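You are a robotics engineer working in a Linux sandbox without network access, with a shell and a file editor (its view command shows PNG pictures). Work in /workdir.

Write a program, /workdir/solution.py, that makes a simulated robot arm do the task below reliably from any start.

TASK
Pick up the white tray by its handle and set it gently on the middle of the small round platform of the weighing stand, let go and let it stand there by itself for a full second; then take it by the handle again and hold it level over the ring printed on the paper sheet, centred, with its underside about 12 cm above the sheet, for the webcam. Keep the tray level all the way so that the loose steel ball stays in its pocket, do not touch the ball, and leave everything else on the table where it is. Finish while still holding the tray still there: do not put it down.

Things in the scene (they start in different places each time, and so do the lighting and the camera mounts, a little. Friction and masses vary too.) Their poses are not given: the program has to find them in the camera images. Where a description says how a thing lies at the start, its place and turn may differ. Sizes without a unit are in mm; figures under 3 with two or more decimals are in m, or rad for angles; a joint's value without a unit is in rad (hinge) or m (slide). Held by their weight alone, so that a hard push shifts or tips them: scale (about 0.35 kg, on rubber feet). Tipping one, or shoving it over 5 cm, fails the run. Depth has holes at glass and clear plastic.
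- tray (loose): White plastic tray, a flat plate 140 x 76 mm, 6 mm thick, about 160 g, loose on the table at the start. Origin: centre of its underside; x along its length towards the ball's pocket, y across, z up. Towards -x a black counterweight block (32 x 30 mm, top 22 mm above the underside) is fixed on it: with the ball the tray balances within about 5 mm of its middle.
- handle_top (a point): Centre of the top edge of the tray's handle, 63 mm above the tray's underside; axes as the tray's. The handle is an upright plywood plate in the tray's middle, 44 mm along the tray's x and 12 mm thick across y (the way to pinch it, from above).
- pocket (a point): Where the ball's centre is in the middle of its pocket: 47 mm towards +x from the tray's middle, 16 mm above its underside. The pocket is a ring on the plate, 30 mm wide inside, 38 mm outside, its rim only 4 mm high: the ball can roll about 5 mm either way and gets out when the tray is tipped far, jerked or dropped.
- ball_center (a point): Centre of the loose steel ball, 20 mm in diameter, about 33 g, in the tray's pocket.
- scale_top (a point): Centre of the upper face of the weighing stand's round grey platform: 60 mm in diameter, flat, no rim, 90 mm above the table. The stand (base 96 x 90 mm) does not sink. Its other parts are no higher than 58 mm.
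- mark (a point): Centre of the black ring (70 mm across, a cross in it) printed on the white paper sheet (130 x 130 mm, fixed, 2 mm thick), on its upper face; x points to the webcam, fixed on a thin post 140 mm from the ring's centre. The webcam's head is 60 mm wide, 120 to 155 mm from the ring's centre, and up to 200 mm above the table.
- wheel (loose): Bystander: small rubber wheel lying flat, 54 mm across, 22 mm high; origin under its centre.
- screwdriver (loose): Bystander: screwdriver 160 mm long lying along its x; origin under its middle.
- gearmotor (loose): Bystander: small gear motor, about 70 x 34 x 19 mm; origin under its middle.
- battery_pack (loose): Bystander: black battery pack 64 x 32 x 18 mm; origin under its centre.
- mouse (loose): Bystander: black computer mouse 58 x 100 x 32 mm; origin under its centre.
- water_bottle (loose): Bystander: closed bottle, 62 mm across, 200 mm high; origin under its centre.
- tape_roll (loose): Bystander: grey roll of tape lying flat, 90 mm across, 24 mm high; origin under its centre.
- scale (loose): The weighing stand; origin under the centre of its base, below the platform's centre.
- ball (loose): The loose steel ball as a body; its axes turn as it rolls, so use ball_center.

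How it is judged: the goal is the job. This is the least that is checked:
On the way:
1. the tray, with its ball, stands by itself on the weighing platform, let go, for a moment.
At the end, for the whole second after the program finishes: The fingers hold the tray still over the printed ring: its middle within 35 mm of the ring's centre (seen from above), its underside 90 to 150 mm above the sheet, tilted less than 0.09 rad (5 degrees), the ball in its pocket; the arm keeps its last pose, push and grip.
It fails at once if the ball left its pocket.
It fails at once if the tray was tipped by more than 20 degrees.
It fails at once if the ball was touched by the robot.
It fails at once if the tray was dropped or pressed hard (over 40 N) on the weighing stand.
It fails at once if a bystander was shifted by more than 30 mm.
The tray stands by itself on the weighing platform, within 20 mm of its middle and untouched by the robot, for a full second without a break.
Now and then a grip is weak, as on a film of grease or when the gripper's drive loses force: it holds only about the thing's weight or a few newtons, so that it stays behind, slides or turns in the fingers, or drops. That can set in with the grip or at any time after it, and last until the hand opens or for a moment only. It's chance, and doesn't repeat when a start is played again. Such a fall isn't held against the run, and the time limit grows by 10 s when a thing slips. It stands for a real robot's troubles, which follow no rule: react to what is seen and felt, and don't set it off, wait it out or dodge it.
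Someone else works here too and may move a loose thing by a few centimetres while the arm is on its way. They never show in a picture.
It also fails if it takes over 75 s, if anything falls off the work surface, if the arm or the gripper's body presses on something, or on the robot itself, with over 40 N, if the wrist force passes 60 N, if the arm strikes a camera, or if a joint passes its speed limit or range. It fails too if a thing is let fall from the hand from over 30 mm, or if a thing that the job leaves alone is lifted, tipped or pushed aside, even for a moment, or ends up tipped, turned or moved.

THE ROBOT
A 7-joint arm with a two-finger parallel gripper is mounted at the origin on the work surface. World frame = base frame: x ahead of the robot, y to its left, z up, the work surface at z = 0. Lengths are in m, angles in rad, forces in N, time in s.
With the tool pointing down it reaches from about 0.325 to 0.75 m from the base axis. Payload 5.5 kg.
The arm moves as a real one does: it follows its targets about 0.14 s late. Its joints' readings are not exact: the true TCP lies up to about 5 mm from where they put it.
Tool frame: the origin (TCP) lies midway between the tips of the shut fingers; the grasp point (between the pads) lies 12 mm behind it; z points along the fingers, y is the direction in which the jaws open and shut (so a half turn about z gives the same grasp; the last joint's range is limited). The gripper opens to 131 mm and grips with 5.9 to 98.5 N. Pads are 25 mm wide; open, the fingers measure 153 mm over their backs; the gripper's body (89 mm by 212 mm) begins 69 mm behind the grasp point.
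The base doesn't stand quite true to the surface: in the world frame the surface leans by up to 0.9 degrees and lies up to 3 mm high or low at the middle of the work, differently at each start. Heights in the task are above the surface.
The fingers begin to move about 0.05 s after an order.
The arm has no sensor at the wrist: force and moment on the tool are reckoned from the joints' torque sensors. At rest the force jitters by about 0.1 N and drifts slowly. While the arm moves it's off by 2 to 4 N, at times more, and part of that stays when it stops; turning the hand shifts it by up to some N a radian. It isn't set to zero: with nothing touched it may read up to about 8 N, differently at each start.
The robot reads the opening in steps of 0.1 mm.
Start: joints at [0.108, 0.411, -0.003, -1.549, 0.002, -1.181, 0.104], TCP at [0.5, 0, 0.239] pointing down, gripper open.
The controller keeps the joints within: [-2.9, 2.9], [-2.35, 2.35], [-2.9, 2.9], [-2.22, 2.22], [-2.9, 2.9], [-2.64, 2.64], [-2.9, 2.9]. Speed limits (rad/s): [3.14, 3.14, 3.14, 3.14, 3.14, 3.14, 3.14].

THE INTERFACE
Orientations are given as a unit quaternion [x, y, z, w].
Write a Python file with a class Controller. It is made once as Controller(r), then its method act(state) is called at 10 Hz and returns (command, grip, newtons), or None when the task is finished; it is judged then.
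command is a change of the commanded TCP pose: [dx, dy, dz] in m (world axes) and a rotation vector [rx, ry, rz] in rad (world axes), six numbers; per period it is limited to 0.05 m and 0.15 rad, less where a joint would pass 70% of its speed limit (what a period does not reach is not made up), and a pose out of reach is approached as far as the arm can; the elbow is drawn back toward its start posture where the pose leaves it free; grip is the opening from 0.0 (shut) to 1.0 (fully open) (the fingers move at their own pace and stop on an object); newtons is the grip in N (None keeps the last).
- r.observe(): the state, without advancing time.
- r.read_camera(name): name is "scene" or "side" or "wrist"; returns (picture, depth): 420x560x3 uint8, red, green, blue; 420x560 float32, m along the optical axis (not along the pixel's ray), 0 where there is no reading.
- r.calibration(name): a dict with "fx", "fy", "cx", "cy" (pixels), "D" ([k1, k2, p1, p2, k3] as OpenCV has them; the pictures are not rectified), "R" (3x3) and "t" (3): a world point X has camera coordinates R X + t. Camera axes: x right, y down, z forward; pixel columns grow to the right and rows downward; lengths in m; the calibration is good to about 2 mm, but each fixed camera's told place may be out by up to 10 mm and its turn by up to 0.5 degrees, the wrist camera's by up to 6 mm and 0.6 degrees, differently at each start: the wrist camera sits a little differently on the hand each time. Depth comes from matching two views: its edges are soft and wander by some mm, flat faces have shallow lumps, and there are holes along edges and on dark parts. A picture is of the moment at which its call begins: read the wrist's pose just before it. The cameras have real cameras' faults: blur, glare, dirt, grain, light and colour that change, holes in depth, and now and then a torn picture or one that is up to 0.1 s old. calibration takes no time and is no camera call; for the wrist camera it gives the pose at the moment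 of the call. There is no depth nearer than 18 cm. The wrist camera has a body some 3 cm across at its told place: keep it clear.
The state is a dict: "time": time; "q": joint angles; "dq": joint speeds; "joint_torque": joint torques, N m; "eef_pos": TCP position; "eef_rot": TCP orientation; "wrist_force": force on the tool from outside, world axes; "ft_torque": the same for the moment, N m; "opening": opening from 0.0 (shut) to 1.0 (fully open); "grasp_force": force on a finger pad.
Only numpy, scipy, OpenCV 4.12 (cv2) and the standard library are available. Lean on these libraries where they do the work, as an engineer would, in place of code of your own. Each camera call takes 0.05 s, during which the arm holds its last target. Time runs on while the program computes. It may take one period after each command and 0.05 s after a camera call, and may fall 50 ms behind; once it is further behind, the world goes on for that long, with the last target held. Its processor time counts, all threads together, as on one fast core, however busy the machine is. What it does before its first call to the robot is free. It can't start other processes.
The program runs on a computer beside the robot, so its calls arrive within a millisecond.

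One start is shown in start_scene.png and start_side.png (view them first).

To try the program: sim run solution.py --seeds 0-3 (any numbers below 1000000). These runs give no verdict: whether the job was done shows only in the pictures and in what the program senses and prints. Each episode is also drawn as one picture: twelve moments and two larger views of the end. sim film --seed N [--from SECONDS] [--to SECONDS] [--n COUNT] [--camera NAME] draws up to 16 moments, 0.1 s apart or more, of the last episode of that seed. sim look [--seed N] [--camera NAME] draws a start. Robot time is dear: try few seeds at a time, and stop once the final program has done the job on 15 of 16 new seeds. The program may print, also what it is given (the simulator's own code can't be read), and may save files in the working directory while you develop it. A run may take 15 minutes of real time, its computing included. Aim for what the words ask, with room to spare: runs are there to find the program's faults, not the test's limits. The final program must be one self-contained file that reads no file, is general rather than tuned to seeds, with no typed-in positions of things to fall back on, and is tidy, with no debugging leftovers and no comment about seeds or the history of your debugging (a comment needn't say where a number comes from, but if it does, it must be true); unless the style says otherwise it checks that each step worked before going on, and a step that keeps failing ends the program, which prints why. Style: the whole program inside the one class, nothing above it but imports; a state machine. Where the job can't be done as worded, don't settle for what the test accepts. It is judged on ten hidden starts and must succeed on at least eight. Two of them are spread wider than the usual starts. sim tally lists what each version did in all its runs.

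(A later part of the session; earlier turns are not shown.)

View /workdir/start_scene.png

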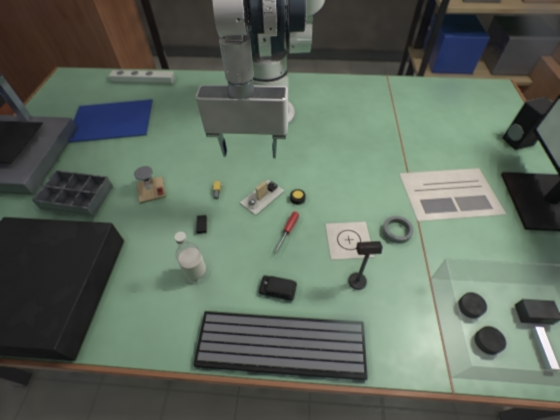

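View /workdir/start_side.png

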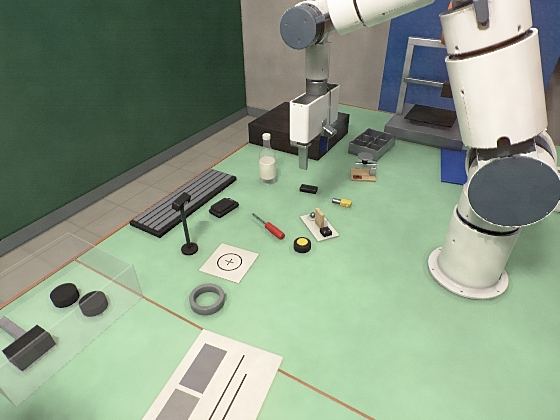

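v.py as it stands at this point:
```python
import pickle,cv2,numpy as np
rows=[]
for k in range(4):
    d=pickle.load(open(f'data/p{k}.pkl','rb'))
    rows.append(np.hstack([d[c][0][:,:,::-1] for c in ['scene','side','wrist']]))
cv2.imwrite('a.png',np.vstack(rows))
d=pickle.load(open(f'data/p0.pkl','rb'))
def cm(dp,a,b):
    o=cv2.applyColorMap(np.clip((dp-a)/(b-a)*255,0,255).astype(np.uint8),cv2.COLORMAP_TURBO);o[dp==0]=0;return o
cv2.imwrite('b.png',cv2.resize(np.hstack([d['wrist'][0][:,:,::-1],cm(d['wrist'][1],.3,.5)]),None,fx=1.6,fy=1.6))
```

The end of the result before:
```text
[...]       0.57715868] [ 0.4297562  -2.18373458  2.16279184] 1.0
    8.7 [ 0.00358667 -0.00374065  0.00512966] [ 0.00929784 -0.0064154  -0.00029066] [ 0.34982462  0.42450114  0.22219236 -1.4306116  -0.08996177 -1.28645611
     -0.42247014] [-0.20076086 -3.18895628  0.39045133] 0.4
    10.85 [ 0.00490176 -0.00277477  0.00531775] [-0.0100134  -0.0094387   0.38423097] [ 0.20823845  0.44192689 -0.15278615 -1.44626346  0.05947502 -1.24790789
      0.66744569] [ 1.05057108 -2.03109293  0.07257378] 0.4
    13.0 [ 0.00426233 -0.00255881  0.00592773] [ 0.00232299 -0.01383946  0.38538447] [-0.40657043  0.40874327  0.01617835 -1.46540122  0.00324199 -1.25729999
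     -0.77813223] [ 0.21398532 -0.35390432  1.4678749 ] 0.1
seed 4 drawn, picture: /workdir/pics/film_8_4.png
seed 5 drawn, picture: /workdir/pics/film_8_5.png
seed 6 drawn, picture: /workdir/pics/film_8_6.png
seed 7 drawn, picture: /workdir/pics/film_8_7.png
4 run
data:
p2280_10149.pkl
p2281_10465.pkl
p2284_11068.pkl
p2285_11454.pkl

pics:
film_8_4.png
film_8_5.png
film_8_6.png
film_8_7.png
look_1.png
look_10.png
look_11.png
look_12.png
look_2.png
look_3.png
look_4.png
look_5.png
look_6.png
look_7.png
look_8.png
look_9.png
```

```bash
cd /workdir; cat > v.py <<'E'
import pickle,cv2,numpy as np,glob
np.set_printoptions(precision=4,suppress=True,linewidth=200)
fs=sorted(glob.glob('data/*.pkl'))
def hm(fr):
    c,im,dp,cal,st=fr
    K=np.array([[cal['fx'],0,cal['cx']],[0,cal['fy'],cal['cy']],[0,0,1]])
    uv=np.stack(np.meshgrid(np.arange(560),np.arange(420)),-1).reshape(-1,1,2).astype(np.float32)
    xy=cv2.undistortPoints(uv,K,cal['D']).reshape(420,560,2)
    P=(np.dstack([xy,np.ones((420,560))])*dp[...,None]-cal['t'])@cal['R']
    return P
def cm(z,dp,a,b):
    o=cv2.applyColorMap(np.clip((z-a)/(b-a)*255,0,255).astype(np.uint8),cv2.COLORMAP_TURBO);o[dp==0]=0;return o
if __name__=='__main__':
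  for f in fs[:2]:
    fr,log=pickle.load(open(f,'rb'))
    for s in log[:46]: print(round(s['time'],2),s['eef_pos'],s['eef_rot'],s['wrist_force'])
  for s in log[60:85]: print(round(s['time'],2),s['opening'],s['grasp_force'])
  rows=[]
  for f in fs[:2]:
    fr,log=pickle.load(open(f,'rb'))
    rows.append(np.hstack([fr[i][1][:,:,::-1] for i in (0,1,3)]))
    rows.append(np.hstack([cm(hm(fr[i])[...,2],fr[i][2],-.02,.12) for i in (0,1,3)]))
  cv2.imwrite('a.png',np.vstack(rows))
  rows=[]
  for f in fs[2:4]:
    fr,log=pickle.load(open(f,'rb'))
    rows.append(np.hstack([fr[i][1][:,:,::-1] for i in (4,5,7,8)]))
    rows.append(np.hstack([cm(hm(fr[i])[...,2],fr[i][2],-.02,.12) for i in (4,5,7,8)]))
  cv2.imwrite('b.png',np.vstack(rows))
E
python3 v.py
```

View /workdir/a.png

View /workdir/b.png

```text
0.0 [0.4965 0.0007 0.2361] [ 1.      0.0004 -0.0035 -0.0005] [-4.1209 -1.1477 -0.7849]
0.25 [0.4965 0.0007 0.2362] [ 1.      0.0003 -0.0035 -0.0004] [-4.0586 -1.3035 -0.7899]
0.35 [0.4966 0.0007 0.2363] [ 1.      0.0003 -0.0034 -0.0005] [-4.0851 -1.2964 -0.9308]
0.45 [0.4972 0.0008 0.2379] [ 1.      0.0003 -0.0027 -0.0006] [-4.0507 -1.0135 -1.6829]
0.55 [0.4984 0.0009 0.2424] [ 1.      0.0003 -0.0016 -0.0007] [-4.3517 -0.6082 -2.4131]
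0.65 [0.499  0.0009 0.2491] [ 1.      0.0004 -0.0009 -0.0007] [-3.6099  0.8108 -2.6035]
0.75 [ 0.4995 -0.0006  0.2584] [ 1.     -0.0006 -0.0001  0.0002] [-2.9048  0.2344 -2.9026]
0.85 [ 0.5004 -0.0002  0.2696] [ 1.     -0.0002  0.0006  0.    ] [-2.4476  0.197  -3.0963]
0.95 [ 0.5009 -0.0002  0.2826] [ 1.     -0.0002  0.0011 -0.    ] [-1.5279  0.3403 -2.8088]
1.05 [ 0.5013 -0.0004  0.2966] [ 1.     -0.0003  0.0017  0.0001] [-1.7289  0.5569 -1.2737]
1.15 [ 0.5018 -0.0005  0.3109] [ 1.     -0.0004  0.0023  0.0001] [-2.5245 -0.6284 -1.5668]
1.25 [ 0.5022 -0.0006  0.3246] [ 1.     -0.0004  0.0029  0.0001] [-1.7133 -0.3549 -1.1978]
1.35 [ 0.5026 -0.0007  0.3369] [ 1.     -0.0005  0.0034  0.0002] [-2.2406 -0.4602 -0.9341]
1.45 [ 0.503  -0.0008  0.347 ] [ 1.     -0.0005  0.0038  0.0003] [-1.8854 -0.6005 -0.0492]
1.55 [ 0.5032 -0.0007  0.3542] [ 1.     -0.0004  0.0037  0.0003] [-3.1023 -0.611  -0.5804]
1.65 [ 0.5034 -0.0007  0.3588] [ 1.     -0.0004  0.0036  0.0004] [-3.1191 -1.5957 -1.4502]
1.75 [ 0.5034 -0.0008  0.3612] [ 1.     -0.0004  0.0035  0.0004] [-2.7549 -1.5954 -1.5063]
1.85 [ 0.5033 -0.0007  0.3619] [ 1.     -0.0004  0.0033  0.0004] [-3.0281 -1.4446 -1.7884]
1.95 [ 0.5033 -0.0007  0.3621] [ 1.     -0.0004  0.0032  0.0004] [-3.1178 -1.4255 -1.7759]
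2.05 [ 0.5033 -0.0007  0.3622] [ 1.     -0.0004  0.0033  0.0004] [-3.0933 -1.4168 -1.7607]
2.15 [ 0.5034 -0.0007  0.3623] [ 1.     -0.0004  0.0034  0.0004] [-3.1888 -1.376  -1.8084]
2.25 [ 0.5035 -0.0007  0.3624] [ 1.     -0.0003  0.0035  0.0004] [-3.2618 -1.2551 -1.8336]
2.4 [ 0.5035 -0.0007  0.3625] [ 1.     -0.0004  0.0036  0.0004] [-3.3814 -1.2776 -1.719 ]
2.5 [ 0.5036 -0.0011  0.3625] [ 1.     -0.0008  0.0036  0.0004] [-3.2921 -0.7556 -1.6992]
2.6 [ 0.5036 -0.0033  0.3625] [ 1.     -0.0004  0.0036  0.0003] [-3.5345  0.4599 -0.9427]
2.7 [ 0.5037 -0.0087  0.3627] [1.     0.0012 0.0039 0.0003] [-4.095   1.2962 -0.6384]
2.8 [ 0.5043 -0.0185  0.3638] [1.     0.003  0.005  0.0004] [-3.3419  2.2926 -0.3528]
2.9 [ 0.5043 -0.0357  0.3657] [1.     0.0019 0.0067 0.0017] [-2.9845  1.1842  0.3417]
3.0 [ 0.5042 -0.056   0.366 ] [1.     0.0015 0.0069 0.0024] [-2.6708  0.6095 -1.0446]
3.1 [ 0.5042 -0.0787  0.3659] [1.     0.0013 0.0066 0.0023] [-3.7965  0.3493 -0.1693]
3.2 [ 0.5042 -0.1038  0.3659] [1.     0.0008 0.0065 0.0026] [-2.3926  0.617  -0.7965]
3.3 [ 0.5041 -0.1294  0.3658] [1.     0.0003 0.0062 0.0027] [-2.0411  1.0887  0.226 ]
3.4 [ 0.5037 -0.154   0.3657] [ 1.     -0.0006  0.006   0.0028] [-0.4525  0.565   0.0268]
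3.5 [ 0.5027 -0.1768  0.3656] [ 1.     -0.0025  0.0057  0.0028] [-0.4346  0.5926 -1.0129]
3.6 [ 0.5016 -0.1959  0.3655] [ 1.     -0.0046  0.0055  0.0026] [-1.0621 -0.0302 -0.3782]
3.7 [ 0.5019 -0.2082  0.365 ] [ 1.     -0.0042  0.0055  0.0014] [-1.8659  0.7563 -0.8157]
3.8 [ 0.5026 -0.2156  0.3638] [ 1.     -0.0026  0.0046  0.001 ] [-2.2346  1.2987 -0.3087]
3.9 [ 0.503  -0.2191  0.363 ] [ 1.     -0.0014  0.004   0.0006] [-2.3428  1.7893 -0.7307]
4.0 [ 0.5034 -0.22    0.3628] [ 1.     -0.0005  0.0039  0.0005] [-2.4913  1.8624 -0.3997]
4.1 [ 0.5038 -0.2201  0.3627] [1.     0.0002 0.0039 0.0005] [-2.7685  1.7703 -0.3214]
4.2 [ 0.5042 -0.2203  0.3626] [1.     0.0006 0.0039 0.0005] [-2.7541  1.5556 -0.1433]
4.3 [ 0.5044 -0.2206  0.3625] [1.     0.0009 0.0039 0.0005] [-2.7168  1.2003 -0.3324]
4.4 [ 0.5047 -0.2209  0.3624] [1.     0.0006 0.004  0.0005] [-2.7929  1.2608 -0.1363]
4.55 [ 0.504  -0.2208  0.3611] [1.     0.     0.0025 0.    ] [-2.3454  0.8284 -0.2422]
4.65 [ 0.5032 -0.2199  0.3605] [ 1.     -0.0008  0.0014 -0.0003] [-1.6603  0.3379 -0.3648]
4.75 [ 0.5012 -0.2173  0.3609] [ 1.     -0.0039  0.0008  0.    ] [-2.399  -1.9824  0.0904]
0.0 [0.4957 0.0009 0.2327] [ 1.      0.0005 -0.007  -0.0002] [-0.3656 -1.8321 -0.6392]
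0.25 [0.4958 0.0007 0.2329] [ 1.      0.0004 -0.0067 -0.0001] [-0.3177 -2.3957 -0.2455]
0.35 [0.4958 0.0007 0.2329] [ 1.      0.0004 -0.0068 -0.0001] [-0.3113 -2.2815 -0.3105]
0.45 [0.4963 0.0009 0.2342] [ 1.      0.0004 -0.0065 -0.0002] [-0.3013 -1.8821 -1.384 ]
0.55 [0.4978 0.001  0.2401] [ 1.      0.0004 -0.004  -0.0004] [-0.2646 -0.8615 -2.1367]
0.65 [0.4988 0.0009 0.2482] [ 1.      0.0004 -0.0017 -0.0006] [-0.2661 -1.9084 -1.8387]
0.75 [ 0.4996 -0.0007  0.2583] [ 1.     -0.0006 -0.0001  0.0002] [-0.2735 -3.1374 -1.8894]
0.85 [ 0.5005 -0.0004  0.2702] [ 1.     -0.0004  0.0011  0.    ] [-0.7398 -3.5353 -1.4852]
0.95 [ 0.5011 -0.0004  0.2836] [ 1.     -0.0003  0.0022 -0.0001] [-0.1564 -3.811  -1.9184]
1.05 [ 0.5016 -0.0006  0.298 ] [ 1.     -0.0005  0.0031 -0.    ] [-0.2699 -3.79   -1.6355]
1.15 [ 0.5022 -0.0007  0.3127] [ 1.     -0.0006  0.0041 -0.    ] [ 0.2258 -4.3938 -0.3443]
1.25 [ 0.5028 -0.0008  0.3268] [ 1.     -0.0006  0.005  -0.    ] [ 0.0944 -3.909  -1.4446]
1.35 [ 0.5032 -0.0009  0.3394] [ 1.     -0.0007  0.0059 -0.    ] [-0.153  -3.5618 -1.8071]
1.45 [ 0.5037 -0.001   0.3498] [ 1.     -0.0007  0.0066  0.0001] [ 0.4819 -4.0713 -1.2557]
1.55 [ 0.504  -0.0009  0.3573] [ 1.     -0.0006  0.0069  0.0001] [-0.1821 -4.1557 -0.9064]
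1.65 [ 0.5042 -0.0009  0.3621] [ 1.     -0.0006  0.0069  0.0001] [ 0.1666 -4.3051 -0.9531]
1.75 [ 0.5042 -0.0009  0.3645] [ 1.     -0.0005  0.0069  0.0001] [-0.2183 -4.0686 -0.9328]
1.85 [ 0.5042 -0.0009  0.3653] [ 1.     -0.0006  0.0068  0.0001] [-0.1521 -4.0046 -1.4479]
1.95 [ 0.5041 -0.0008  0.3655] [ 1.     -0.0005  0.0067  0.0002] [-0.2295 -3.953  -1.4542]
2.05 [ 0.5042 -0.0008  0.3656] [ 1.     -0.0005  0.0067  0.0002] [-0.1743 -3.9464 -1.6095]
2.15 [ 0.5042 -0.0008  0.3657] [ 1.     -0.0005  0.0068  0.0002] [-0.2969 -3.9908 -1.7098]
2.25 [ 0.5043 -0.0008  0.3658] [ 1.     -0.0005  0.0069  0.0001] [-0.4352 -3.8515 -1.7012]
2.4 [ 0.5044 -0.0009  0.3659] [ 1.     -0.0005  0.007   0.0001] [-0.3355 -3.9208 -1.4998]
2.5 [ 0.5044 -0.0012  0.3659] [ 1.     -0.0009  0.0071  0.0001] [-0.2273 -3.2622 -1.1029]
2.6 [ 0.5044 -0.0035  0.3659] [ 1.     -0.0006  0.0071  0.0001] [-0.445  -2.9897 -0.6565]
2.7 [ 0.5046 -0.0089  0.3661] [1.     0.0011 0.0074 0.0001] [-0.1188 -2.6237 -0.7505]
2.8 [ 0.5052 -0.0187  0.3672] [1.     0.0029 0.0085 0.0003] [-0.1738 -1.8164 -0.3154]
2.9 [ 0.5051 -0.0361  0.3692] [0.9999 0.0018 0.0102 0.0017] [ 0.2655 -1.8    -0.1228]
3.0 [ 0.5051 -0.056   0.3694] [0.9999 0.0013 0.0103 0.0019] [ 1.6596 -1.3384 -0.647 ]
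3.1 [ 0.5051 -0.0788  0.3693] [0.9999 0.0011 0.0101 0.002 ] [-0.0375 -0.5952 -1.0596]
3.2 [ 0.505  -0.1039  0.3693] [0.9999 0.0007 0.0099 0.0022] [ 0.4186 -2.536  -0.4803]
3.3 [ 0.5049 -0.1294  0.3692] [1.     0.0001 0.0097 0.0024] [-0.2829 -2.2952  0.6651]
3.4 [ 0.5045 -0.1541  0.3691] [ 1.     -0.0007  0.0094  0.0026] [ 0.3825 -2.727  -1.2546]
3.5 [ 0.5035 -0.1771  0.3691] [ 1.     -0.0027  0.0091  0.0027] [ 0.9753 -2.685  -2.6991]
3.6 [ 0.5024 -0.1962  0.369 ] [ 0.9999 -0.0048  0.0089  0.0026] [ 0.0244 -2.908  -0.7632]
3.7 [ 0.5027 -0.2085  0.3685] [ 0.9999 -0.0044  0.0089  0.0014] [ 0.3848 -3.1077 -0.1318]
3.8 [ 0.5035 -0.2156  0.3672] [ 1.     -0.0027  0.0082  0.0005] [ 0.1354 -3.8716 -0.5659]
3.9 [ 0.5039 -0.2193  0.3664] [ 1.     -0.0016  0.0075  0.0003] [-0.4564 -3.3781 -0.1134]
4.0 [ 0.5042 -0.2201  0.3663] [ 1.     -0.0007  0.0074  0.0002] [-0.6014 -3.4347  0.0112]
4.1 [ 0.5047 -0.2202  0.3662] [1.     0.     0.0074 0.0002] [-0.655  -3.3822  0.3384]
4.2 [ 0.505  -0.2204  0.3661] [1.     0.0005 0.0074 0.0002] [-0.8925 -3.6232  0.0929]
4.3 [ 0.5053 -0.2207  0.3659] [1.     0.0008 0.0074 0.0002] [-1.0356 -3.6627  0.1173]
4.4 [ 0.5056 -0.221   0.3659] [1.     0.0005 0.0074 0.0002] [-0.6869 -3.6637  0.5949]
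4.55 [ 0.5048 -0.2209  0.3645] [ 1.     -0.0001  0.0059 -0.0003] [-0.1949 -4.0132  0.8485]
4.65 [ 0.504  -0.22    0.3639] [ 1.     -0.0009  0.0049 -0.0006] [ 0.7281 -4.4212  0.8335]
4.75 [ 0.5021 -0.2174  0.3644] [ 1.     -0.004   0.0043 -0.0003] [ 0.3684 -6.4866  0.6221]
6.25 1.0 0.0
6.35 1.0 0.0
6.45 1.0 0.0
6.55 1.0 0.0
6.7 0.9610526315789474 0.0
6.8 0.8052631578947369 0.0
6.9 0.6294736842105263 0.0
7.0 0.4568421052631579 0.0
7.1 0.40736842105263155 0.0
7.2 0.4010526315789474 0.0
7.3 0.4 0.0
7.4 0.4 0.0
7.5 0.4 0.0
7.6 0.4 0.0
7.7 0.4 0.0
7.8 0.4 0.0
7.9 0.4 0.0
8.0 0.4 0.0
8.1 0.4 0.0
8.2 0.4 0.0
8.3 0.4 0.0
8.4 0.4 0.0
8.5 0.4 0.0
8.6 0.4 0.0
8.7 0.4 0.0
```

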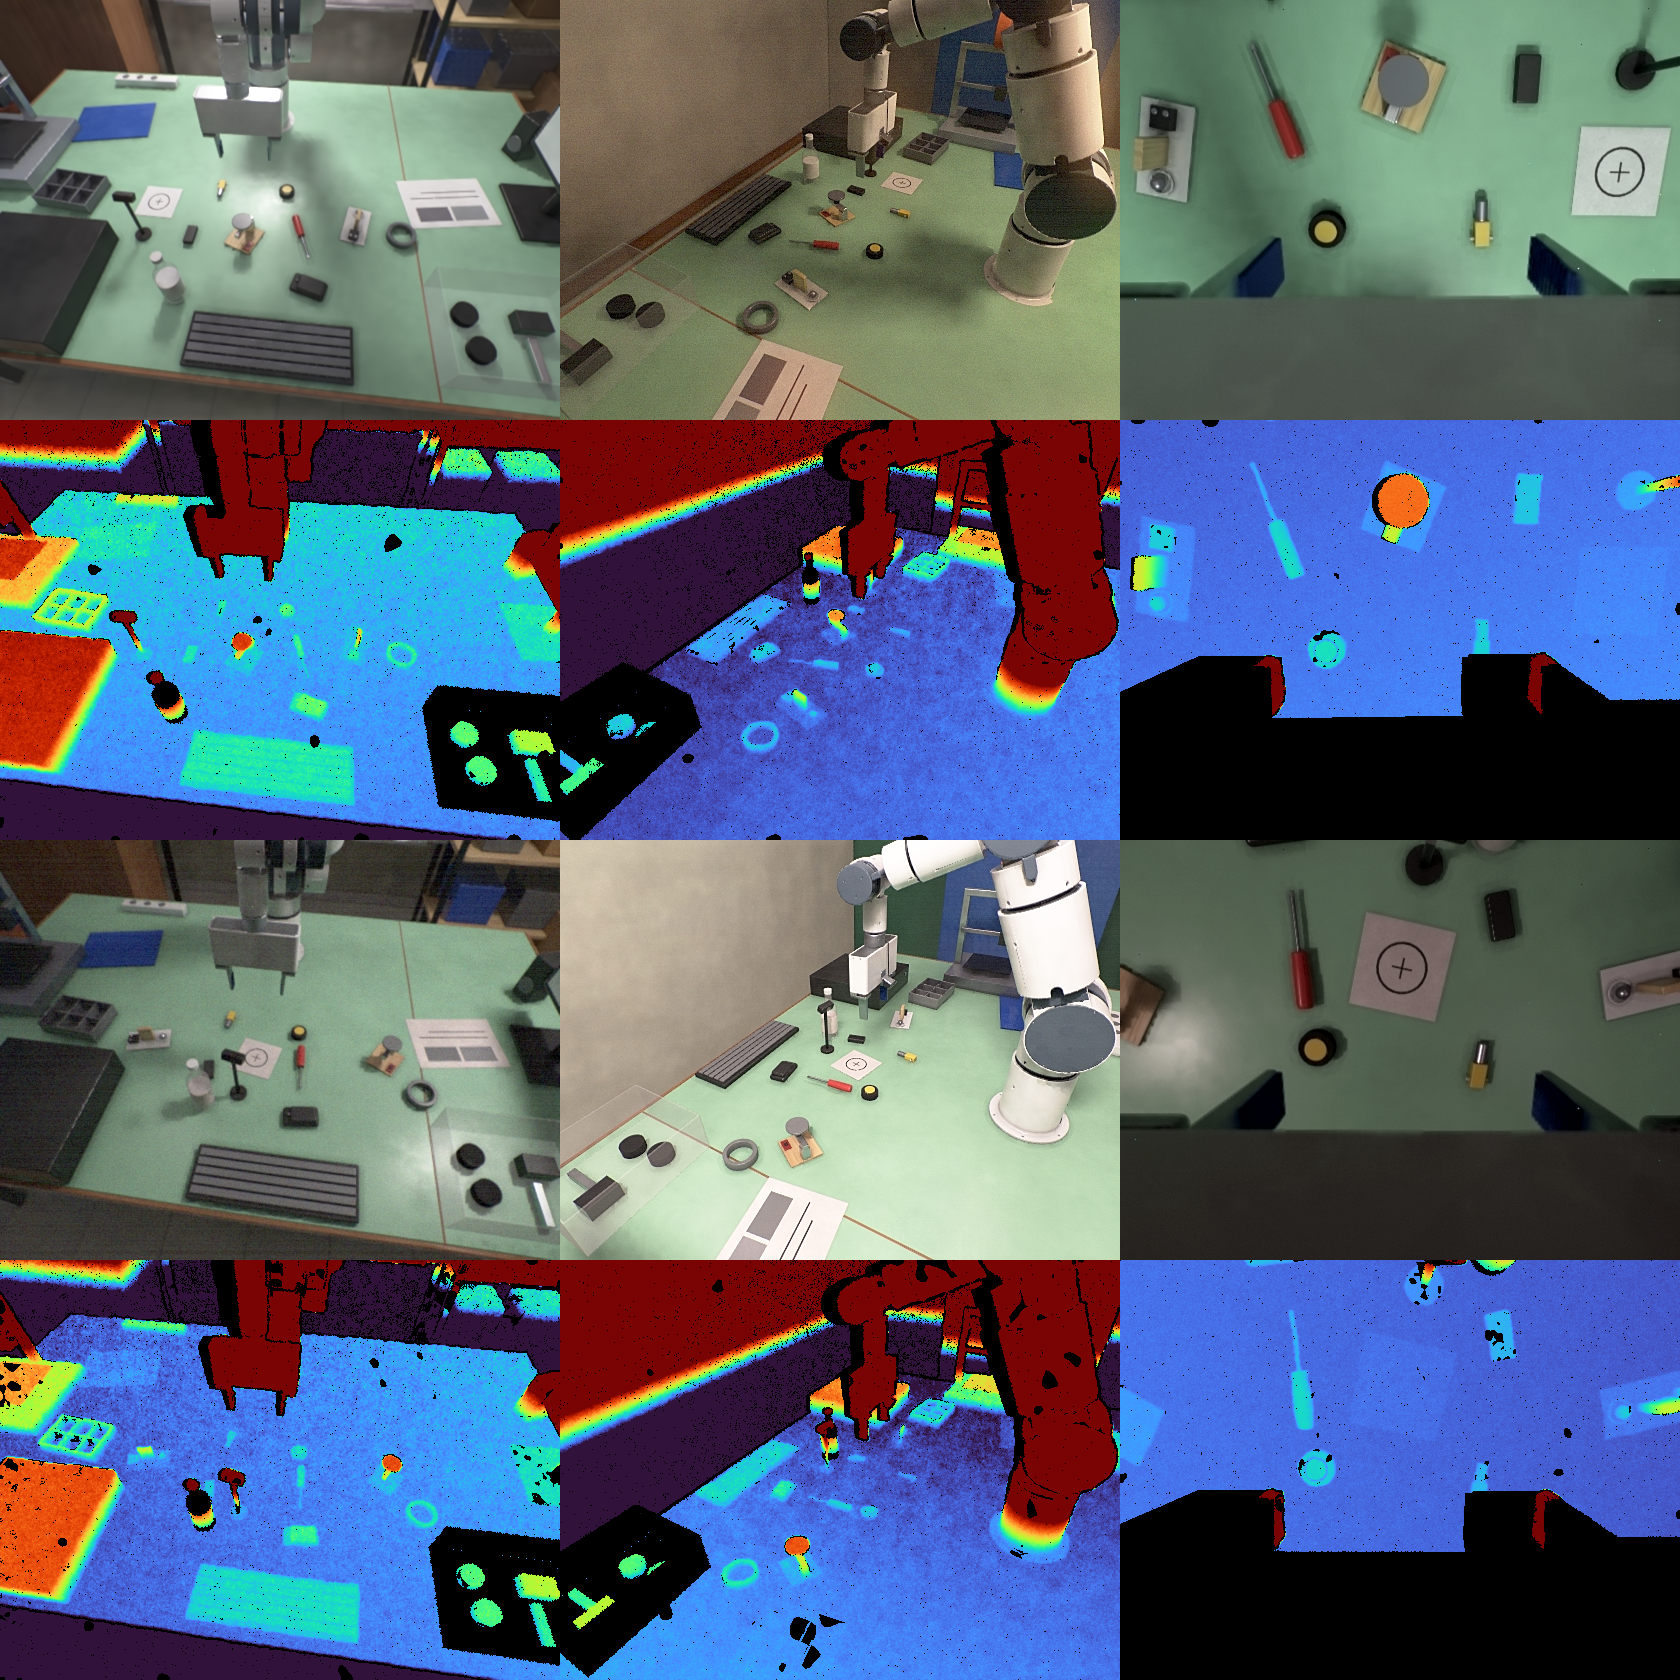

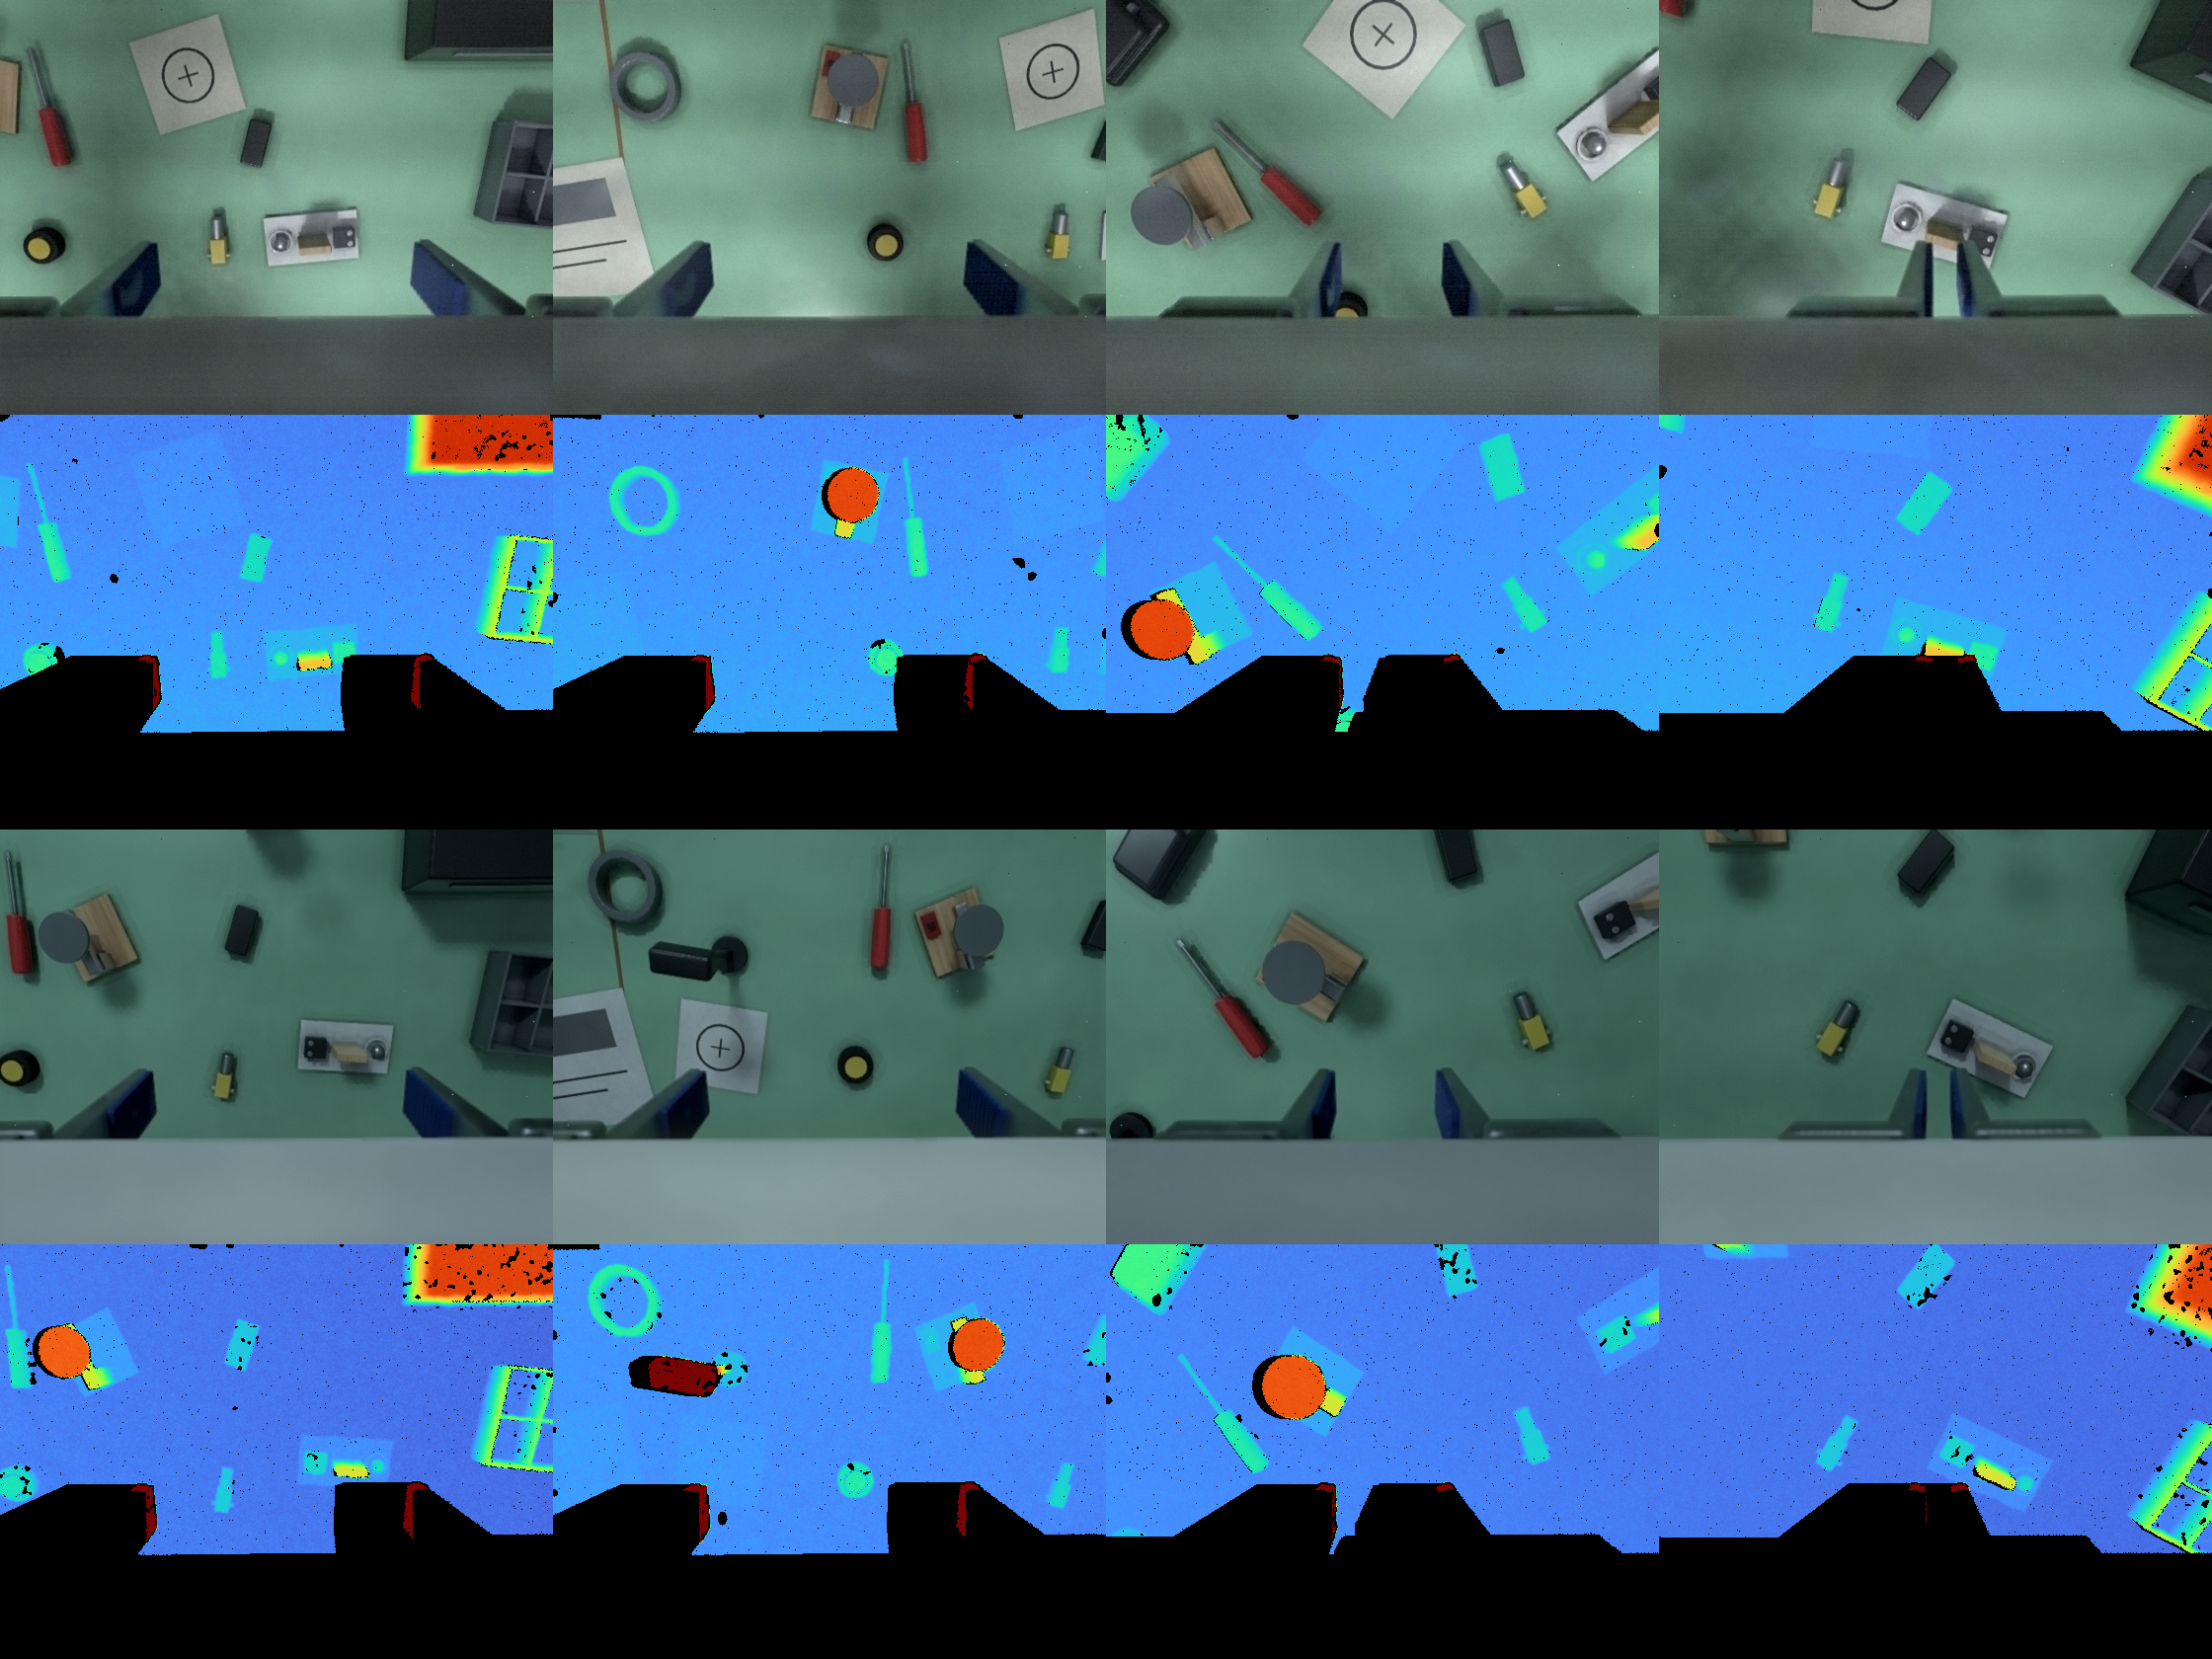

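```bash
cd /workdir; cat > v2.py <<'E'
from v import *
from scipy.spatial.transform import Rotation as Rot
ims=[]
for f in fs:
    fr,log=pickle.load(open(f,'rb'))
    print(f)
    for i in (3,4,5,6):
        c,im,dp,cal,st=fr[i]; P=hm(fr[i]); R=Rot.from_quat(st['eef_rot']).as_matrix()
        T=(P-st['eef_pos'])@R
        if i==3: print('cam',(-cal['R'].T@cal['t']-st['eef_pos'])@R, cal['R']@R)
        m=(dp>0)&(dp<.23)
        out=[]
        for sg in (-1,1):
            q=T[m&(T[...,1]*sg>0)]
            out+= [len(q),np.percentile(q[:,0],[2,50,98])*1e3,np.percentile(q[:,1],[10,50,90])*1e3,np.percentile(q[:,2],[50,95])*1e3]
        W=P[(dp>.3)&(abs(P[...,2])<.012)][::7]
        for k in range(4):
            A=np.c_[W[:,:2]-[.5,0],np.ones(len(W))]; co=np.linalg.lstsq(A,W[:,2],rcond=None)[0]; r=W[:,2]-A@co; sd=r.std(); W=W[abs(r)<2*sd]
        print(*[np.round(o,1) for o in out],co,round(sd,5))
        if i==3:
            o=np.zeros((300,1200,3),np.uint8)
            for p in T[m]:
                cv2.circle(o,(int(400+p[1]*5000),int(150-p[0]*5000)),1,(255,255,255))
                cv2.circle(o,(int(1000+p[0]*5000),int(150+p[2]*5000)),1,(0,255,255) if p[1]>0 else (255,255,0))
            ims.append(o)
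cv2.imwrite('a.png',np.vstack(ims))
E
python3 v2.py
```

View /workdir/a.png

```text
data/p2280_10149.pkl
cam [ 0.0742 -0.002  -0.1815] [[-0.0013  1.     -0.0008]
 [-0.9681 -0.0015 -0.2505]
 [-0.2505  0.0005  0.9681]]
652 [-13.9   2.2  12.5] [-69.3 -64.4 -63.9] [-6.   8.4] 720 [-10.2   3.1  13.7] [66.3 66.7 70.2] [-6.3  1.8] [-0.0141 -0.0059  0.0002] 0.00097
535 [-11.8   4.4  12.7] [-70.1 -64.6 -64. ] [-5.7 10.4] 697 [-10.6   2.6  13.5] [66.3 66.8 70. ] [-5.9  1.8] [-0.0159 -0.0058 -0.0003] 0.00097
592 [-13.3   2.5  12.7] [-70.  -64.6 -64. ] [-6.3  7.5] 464 [-10.6   5.2  13.5] [66.3 66.8 71.6] [-3.3  2.5] [-0.0127 -0.0055  0.0009] 0.00097
251 [-12.1  11.5  12.9] [-31.8 -27.1 -24.9] [-6.1 13.8] 160 [ 9.1 12.3 13.1] [27.6 30.7 34.4] [-4.5  6.7] [-0.0113 -0.01    0.0017] 0.00078
data/p2281_10465.pkl
cam [ 0.0742 -0.002  -0.1815] [[-0.0013  1.     -0.0008]
 [-0.9681 -0.0015 -0.2505]
 [-0.2505  0.0005  0.9681]]
426 [-14.4   4.1  16.3] [-68.9 -63.2 -62.7] [-6.6 10.8] 594 [-7.8  4.4 15.7] [67.7 68.2 71.4] [-6.4 -0.2] [-0.0018  0.0074 -0.0031] 0.00098
495 [-13.    6.9  16.2] [-68.5 -63.  -62.6] [-6.9  8.3] 567 [-8.   4.2 15.5] [67.8 68.2 71.7] [-6.2  0.1] [-0.0036  0.008  -0.004 ] 0.00104
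328 [-11.8   5.2  16.3] [-69.  -63.3 -62.6] [-6.8  8.1] 584 [-7.7  5.2 15.7] [67.7 68.2 71.5] [-6.4 -0.4] [-0.0006  0.0071 -0.0017] 0.001
206 [-10.6  14.   16.3] [-30.2 -25.  -23.4] [-6.2 19.1] 135 [11.6 15.1 16. ] [29.2 32.1 35.8] [-4.8  1.7] [ 0.0014  0.007  -0.002 ] 0.00079
data/p2284_11068.pkl
cam [ 0.0742 -0.002  -0.1815] [[-0.0013  1.     -0.0008]
 [-0.9681 -0.0014 -0.2505]
 [-0.2505  0.0005  0.9681]]
308 [-19.8  -0.6  11.1] [-68.7 -62.9 -62.4] [-9.8  8.5] 424 [-12.6  -0.1  11.4] [68.  68.5 71.8] [-10.  -6.] [-0.0152  0.0009  0.007 ] 0.00092
300 [-17.8  -0.4  11.1] [-68.6 -62.9 -62.4] [-9.8 10.7] 404 [-12.3  -0.3  11.3] [67.9 68.4 71.4] [-10.2  -6.1] [-0.0173  0.0014  0.0068] 0.00093
333 [-15.7  -1.   11. ] [-68.2 -62.6 -62.2] [-10.    6.8] 359 [-12.7   0.2  11.3] [67.8 68.5 71.8] [-10.4  -6.2] [-0.0138  0.0005  0.0075] 0.00095
128 [-12.9   8.6  11.2] [-29.9 -25.2 -23.2] [-8.3 20.6] 68 [ 2.5 10.5 11.3] [29.2 32.2 35.5] [-8.6  1.5] [-0.0138 -0.0042  0.0086] 0.00073
data/p2285_11454.pkl
cam [ 0.0742 -0.002  -0.1815] [[-0.0013  1.     -0.0008]
 [-0.9681 -0.0015 -0.2505]
 [-0.2505  0.0005  0.9681]]
402 [-17.5  -0.2  10.8] [-71.4 -66.  -65.5] [-8.6  8. ] 467 [-11.8   0.8  11.7] [64.6 65.  68.6] [-9.1 -4. ] [-0.0014  0.0056  0.0026] 0.00094
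413 [-16.2  -1.2  10.9] [-71.8 -66.  -65.5] [-9.   3.1] 469 [-11.9   0.8  11.6] [64.6 65.  68.5] [-9.1 -3.9] [-0.0031  0.0053  0.0012] 0.00095
454 [-15.9   0.1  10.7] [-71.8 -65.9 -65.5] [-9.   8.2] 461 [-11.7   0.9  11.7] [64.6 65.  68.1] [-9.2 -4. ] [-0.0002  0.0055  0.0042] 0.00094
975 [ -7.9 133.6 141.1] [-30.5 -21.   -8.8] [67.8 71.5] 91 [ 8.1 10.5 11.4] [25.8 28.7 32.1] [-6.8  2.5] [0.0065 0.0014 0.0049] 0.00082
```

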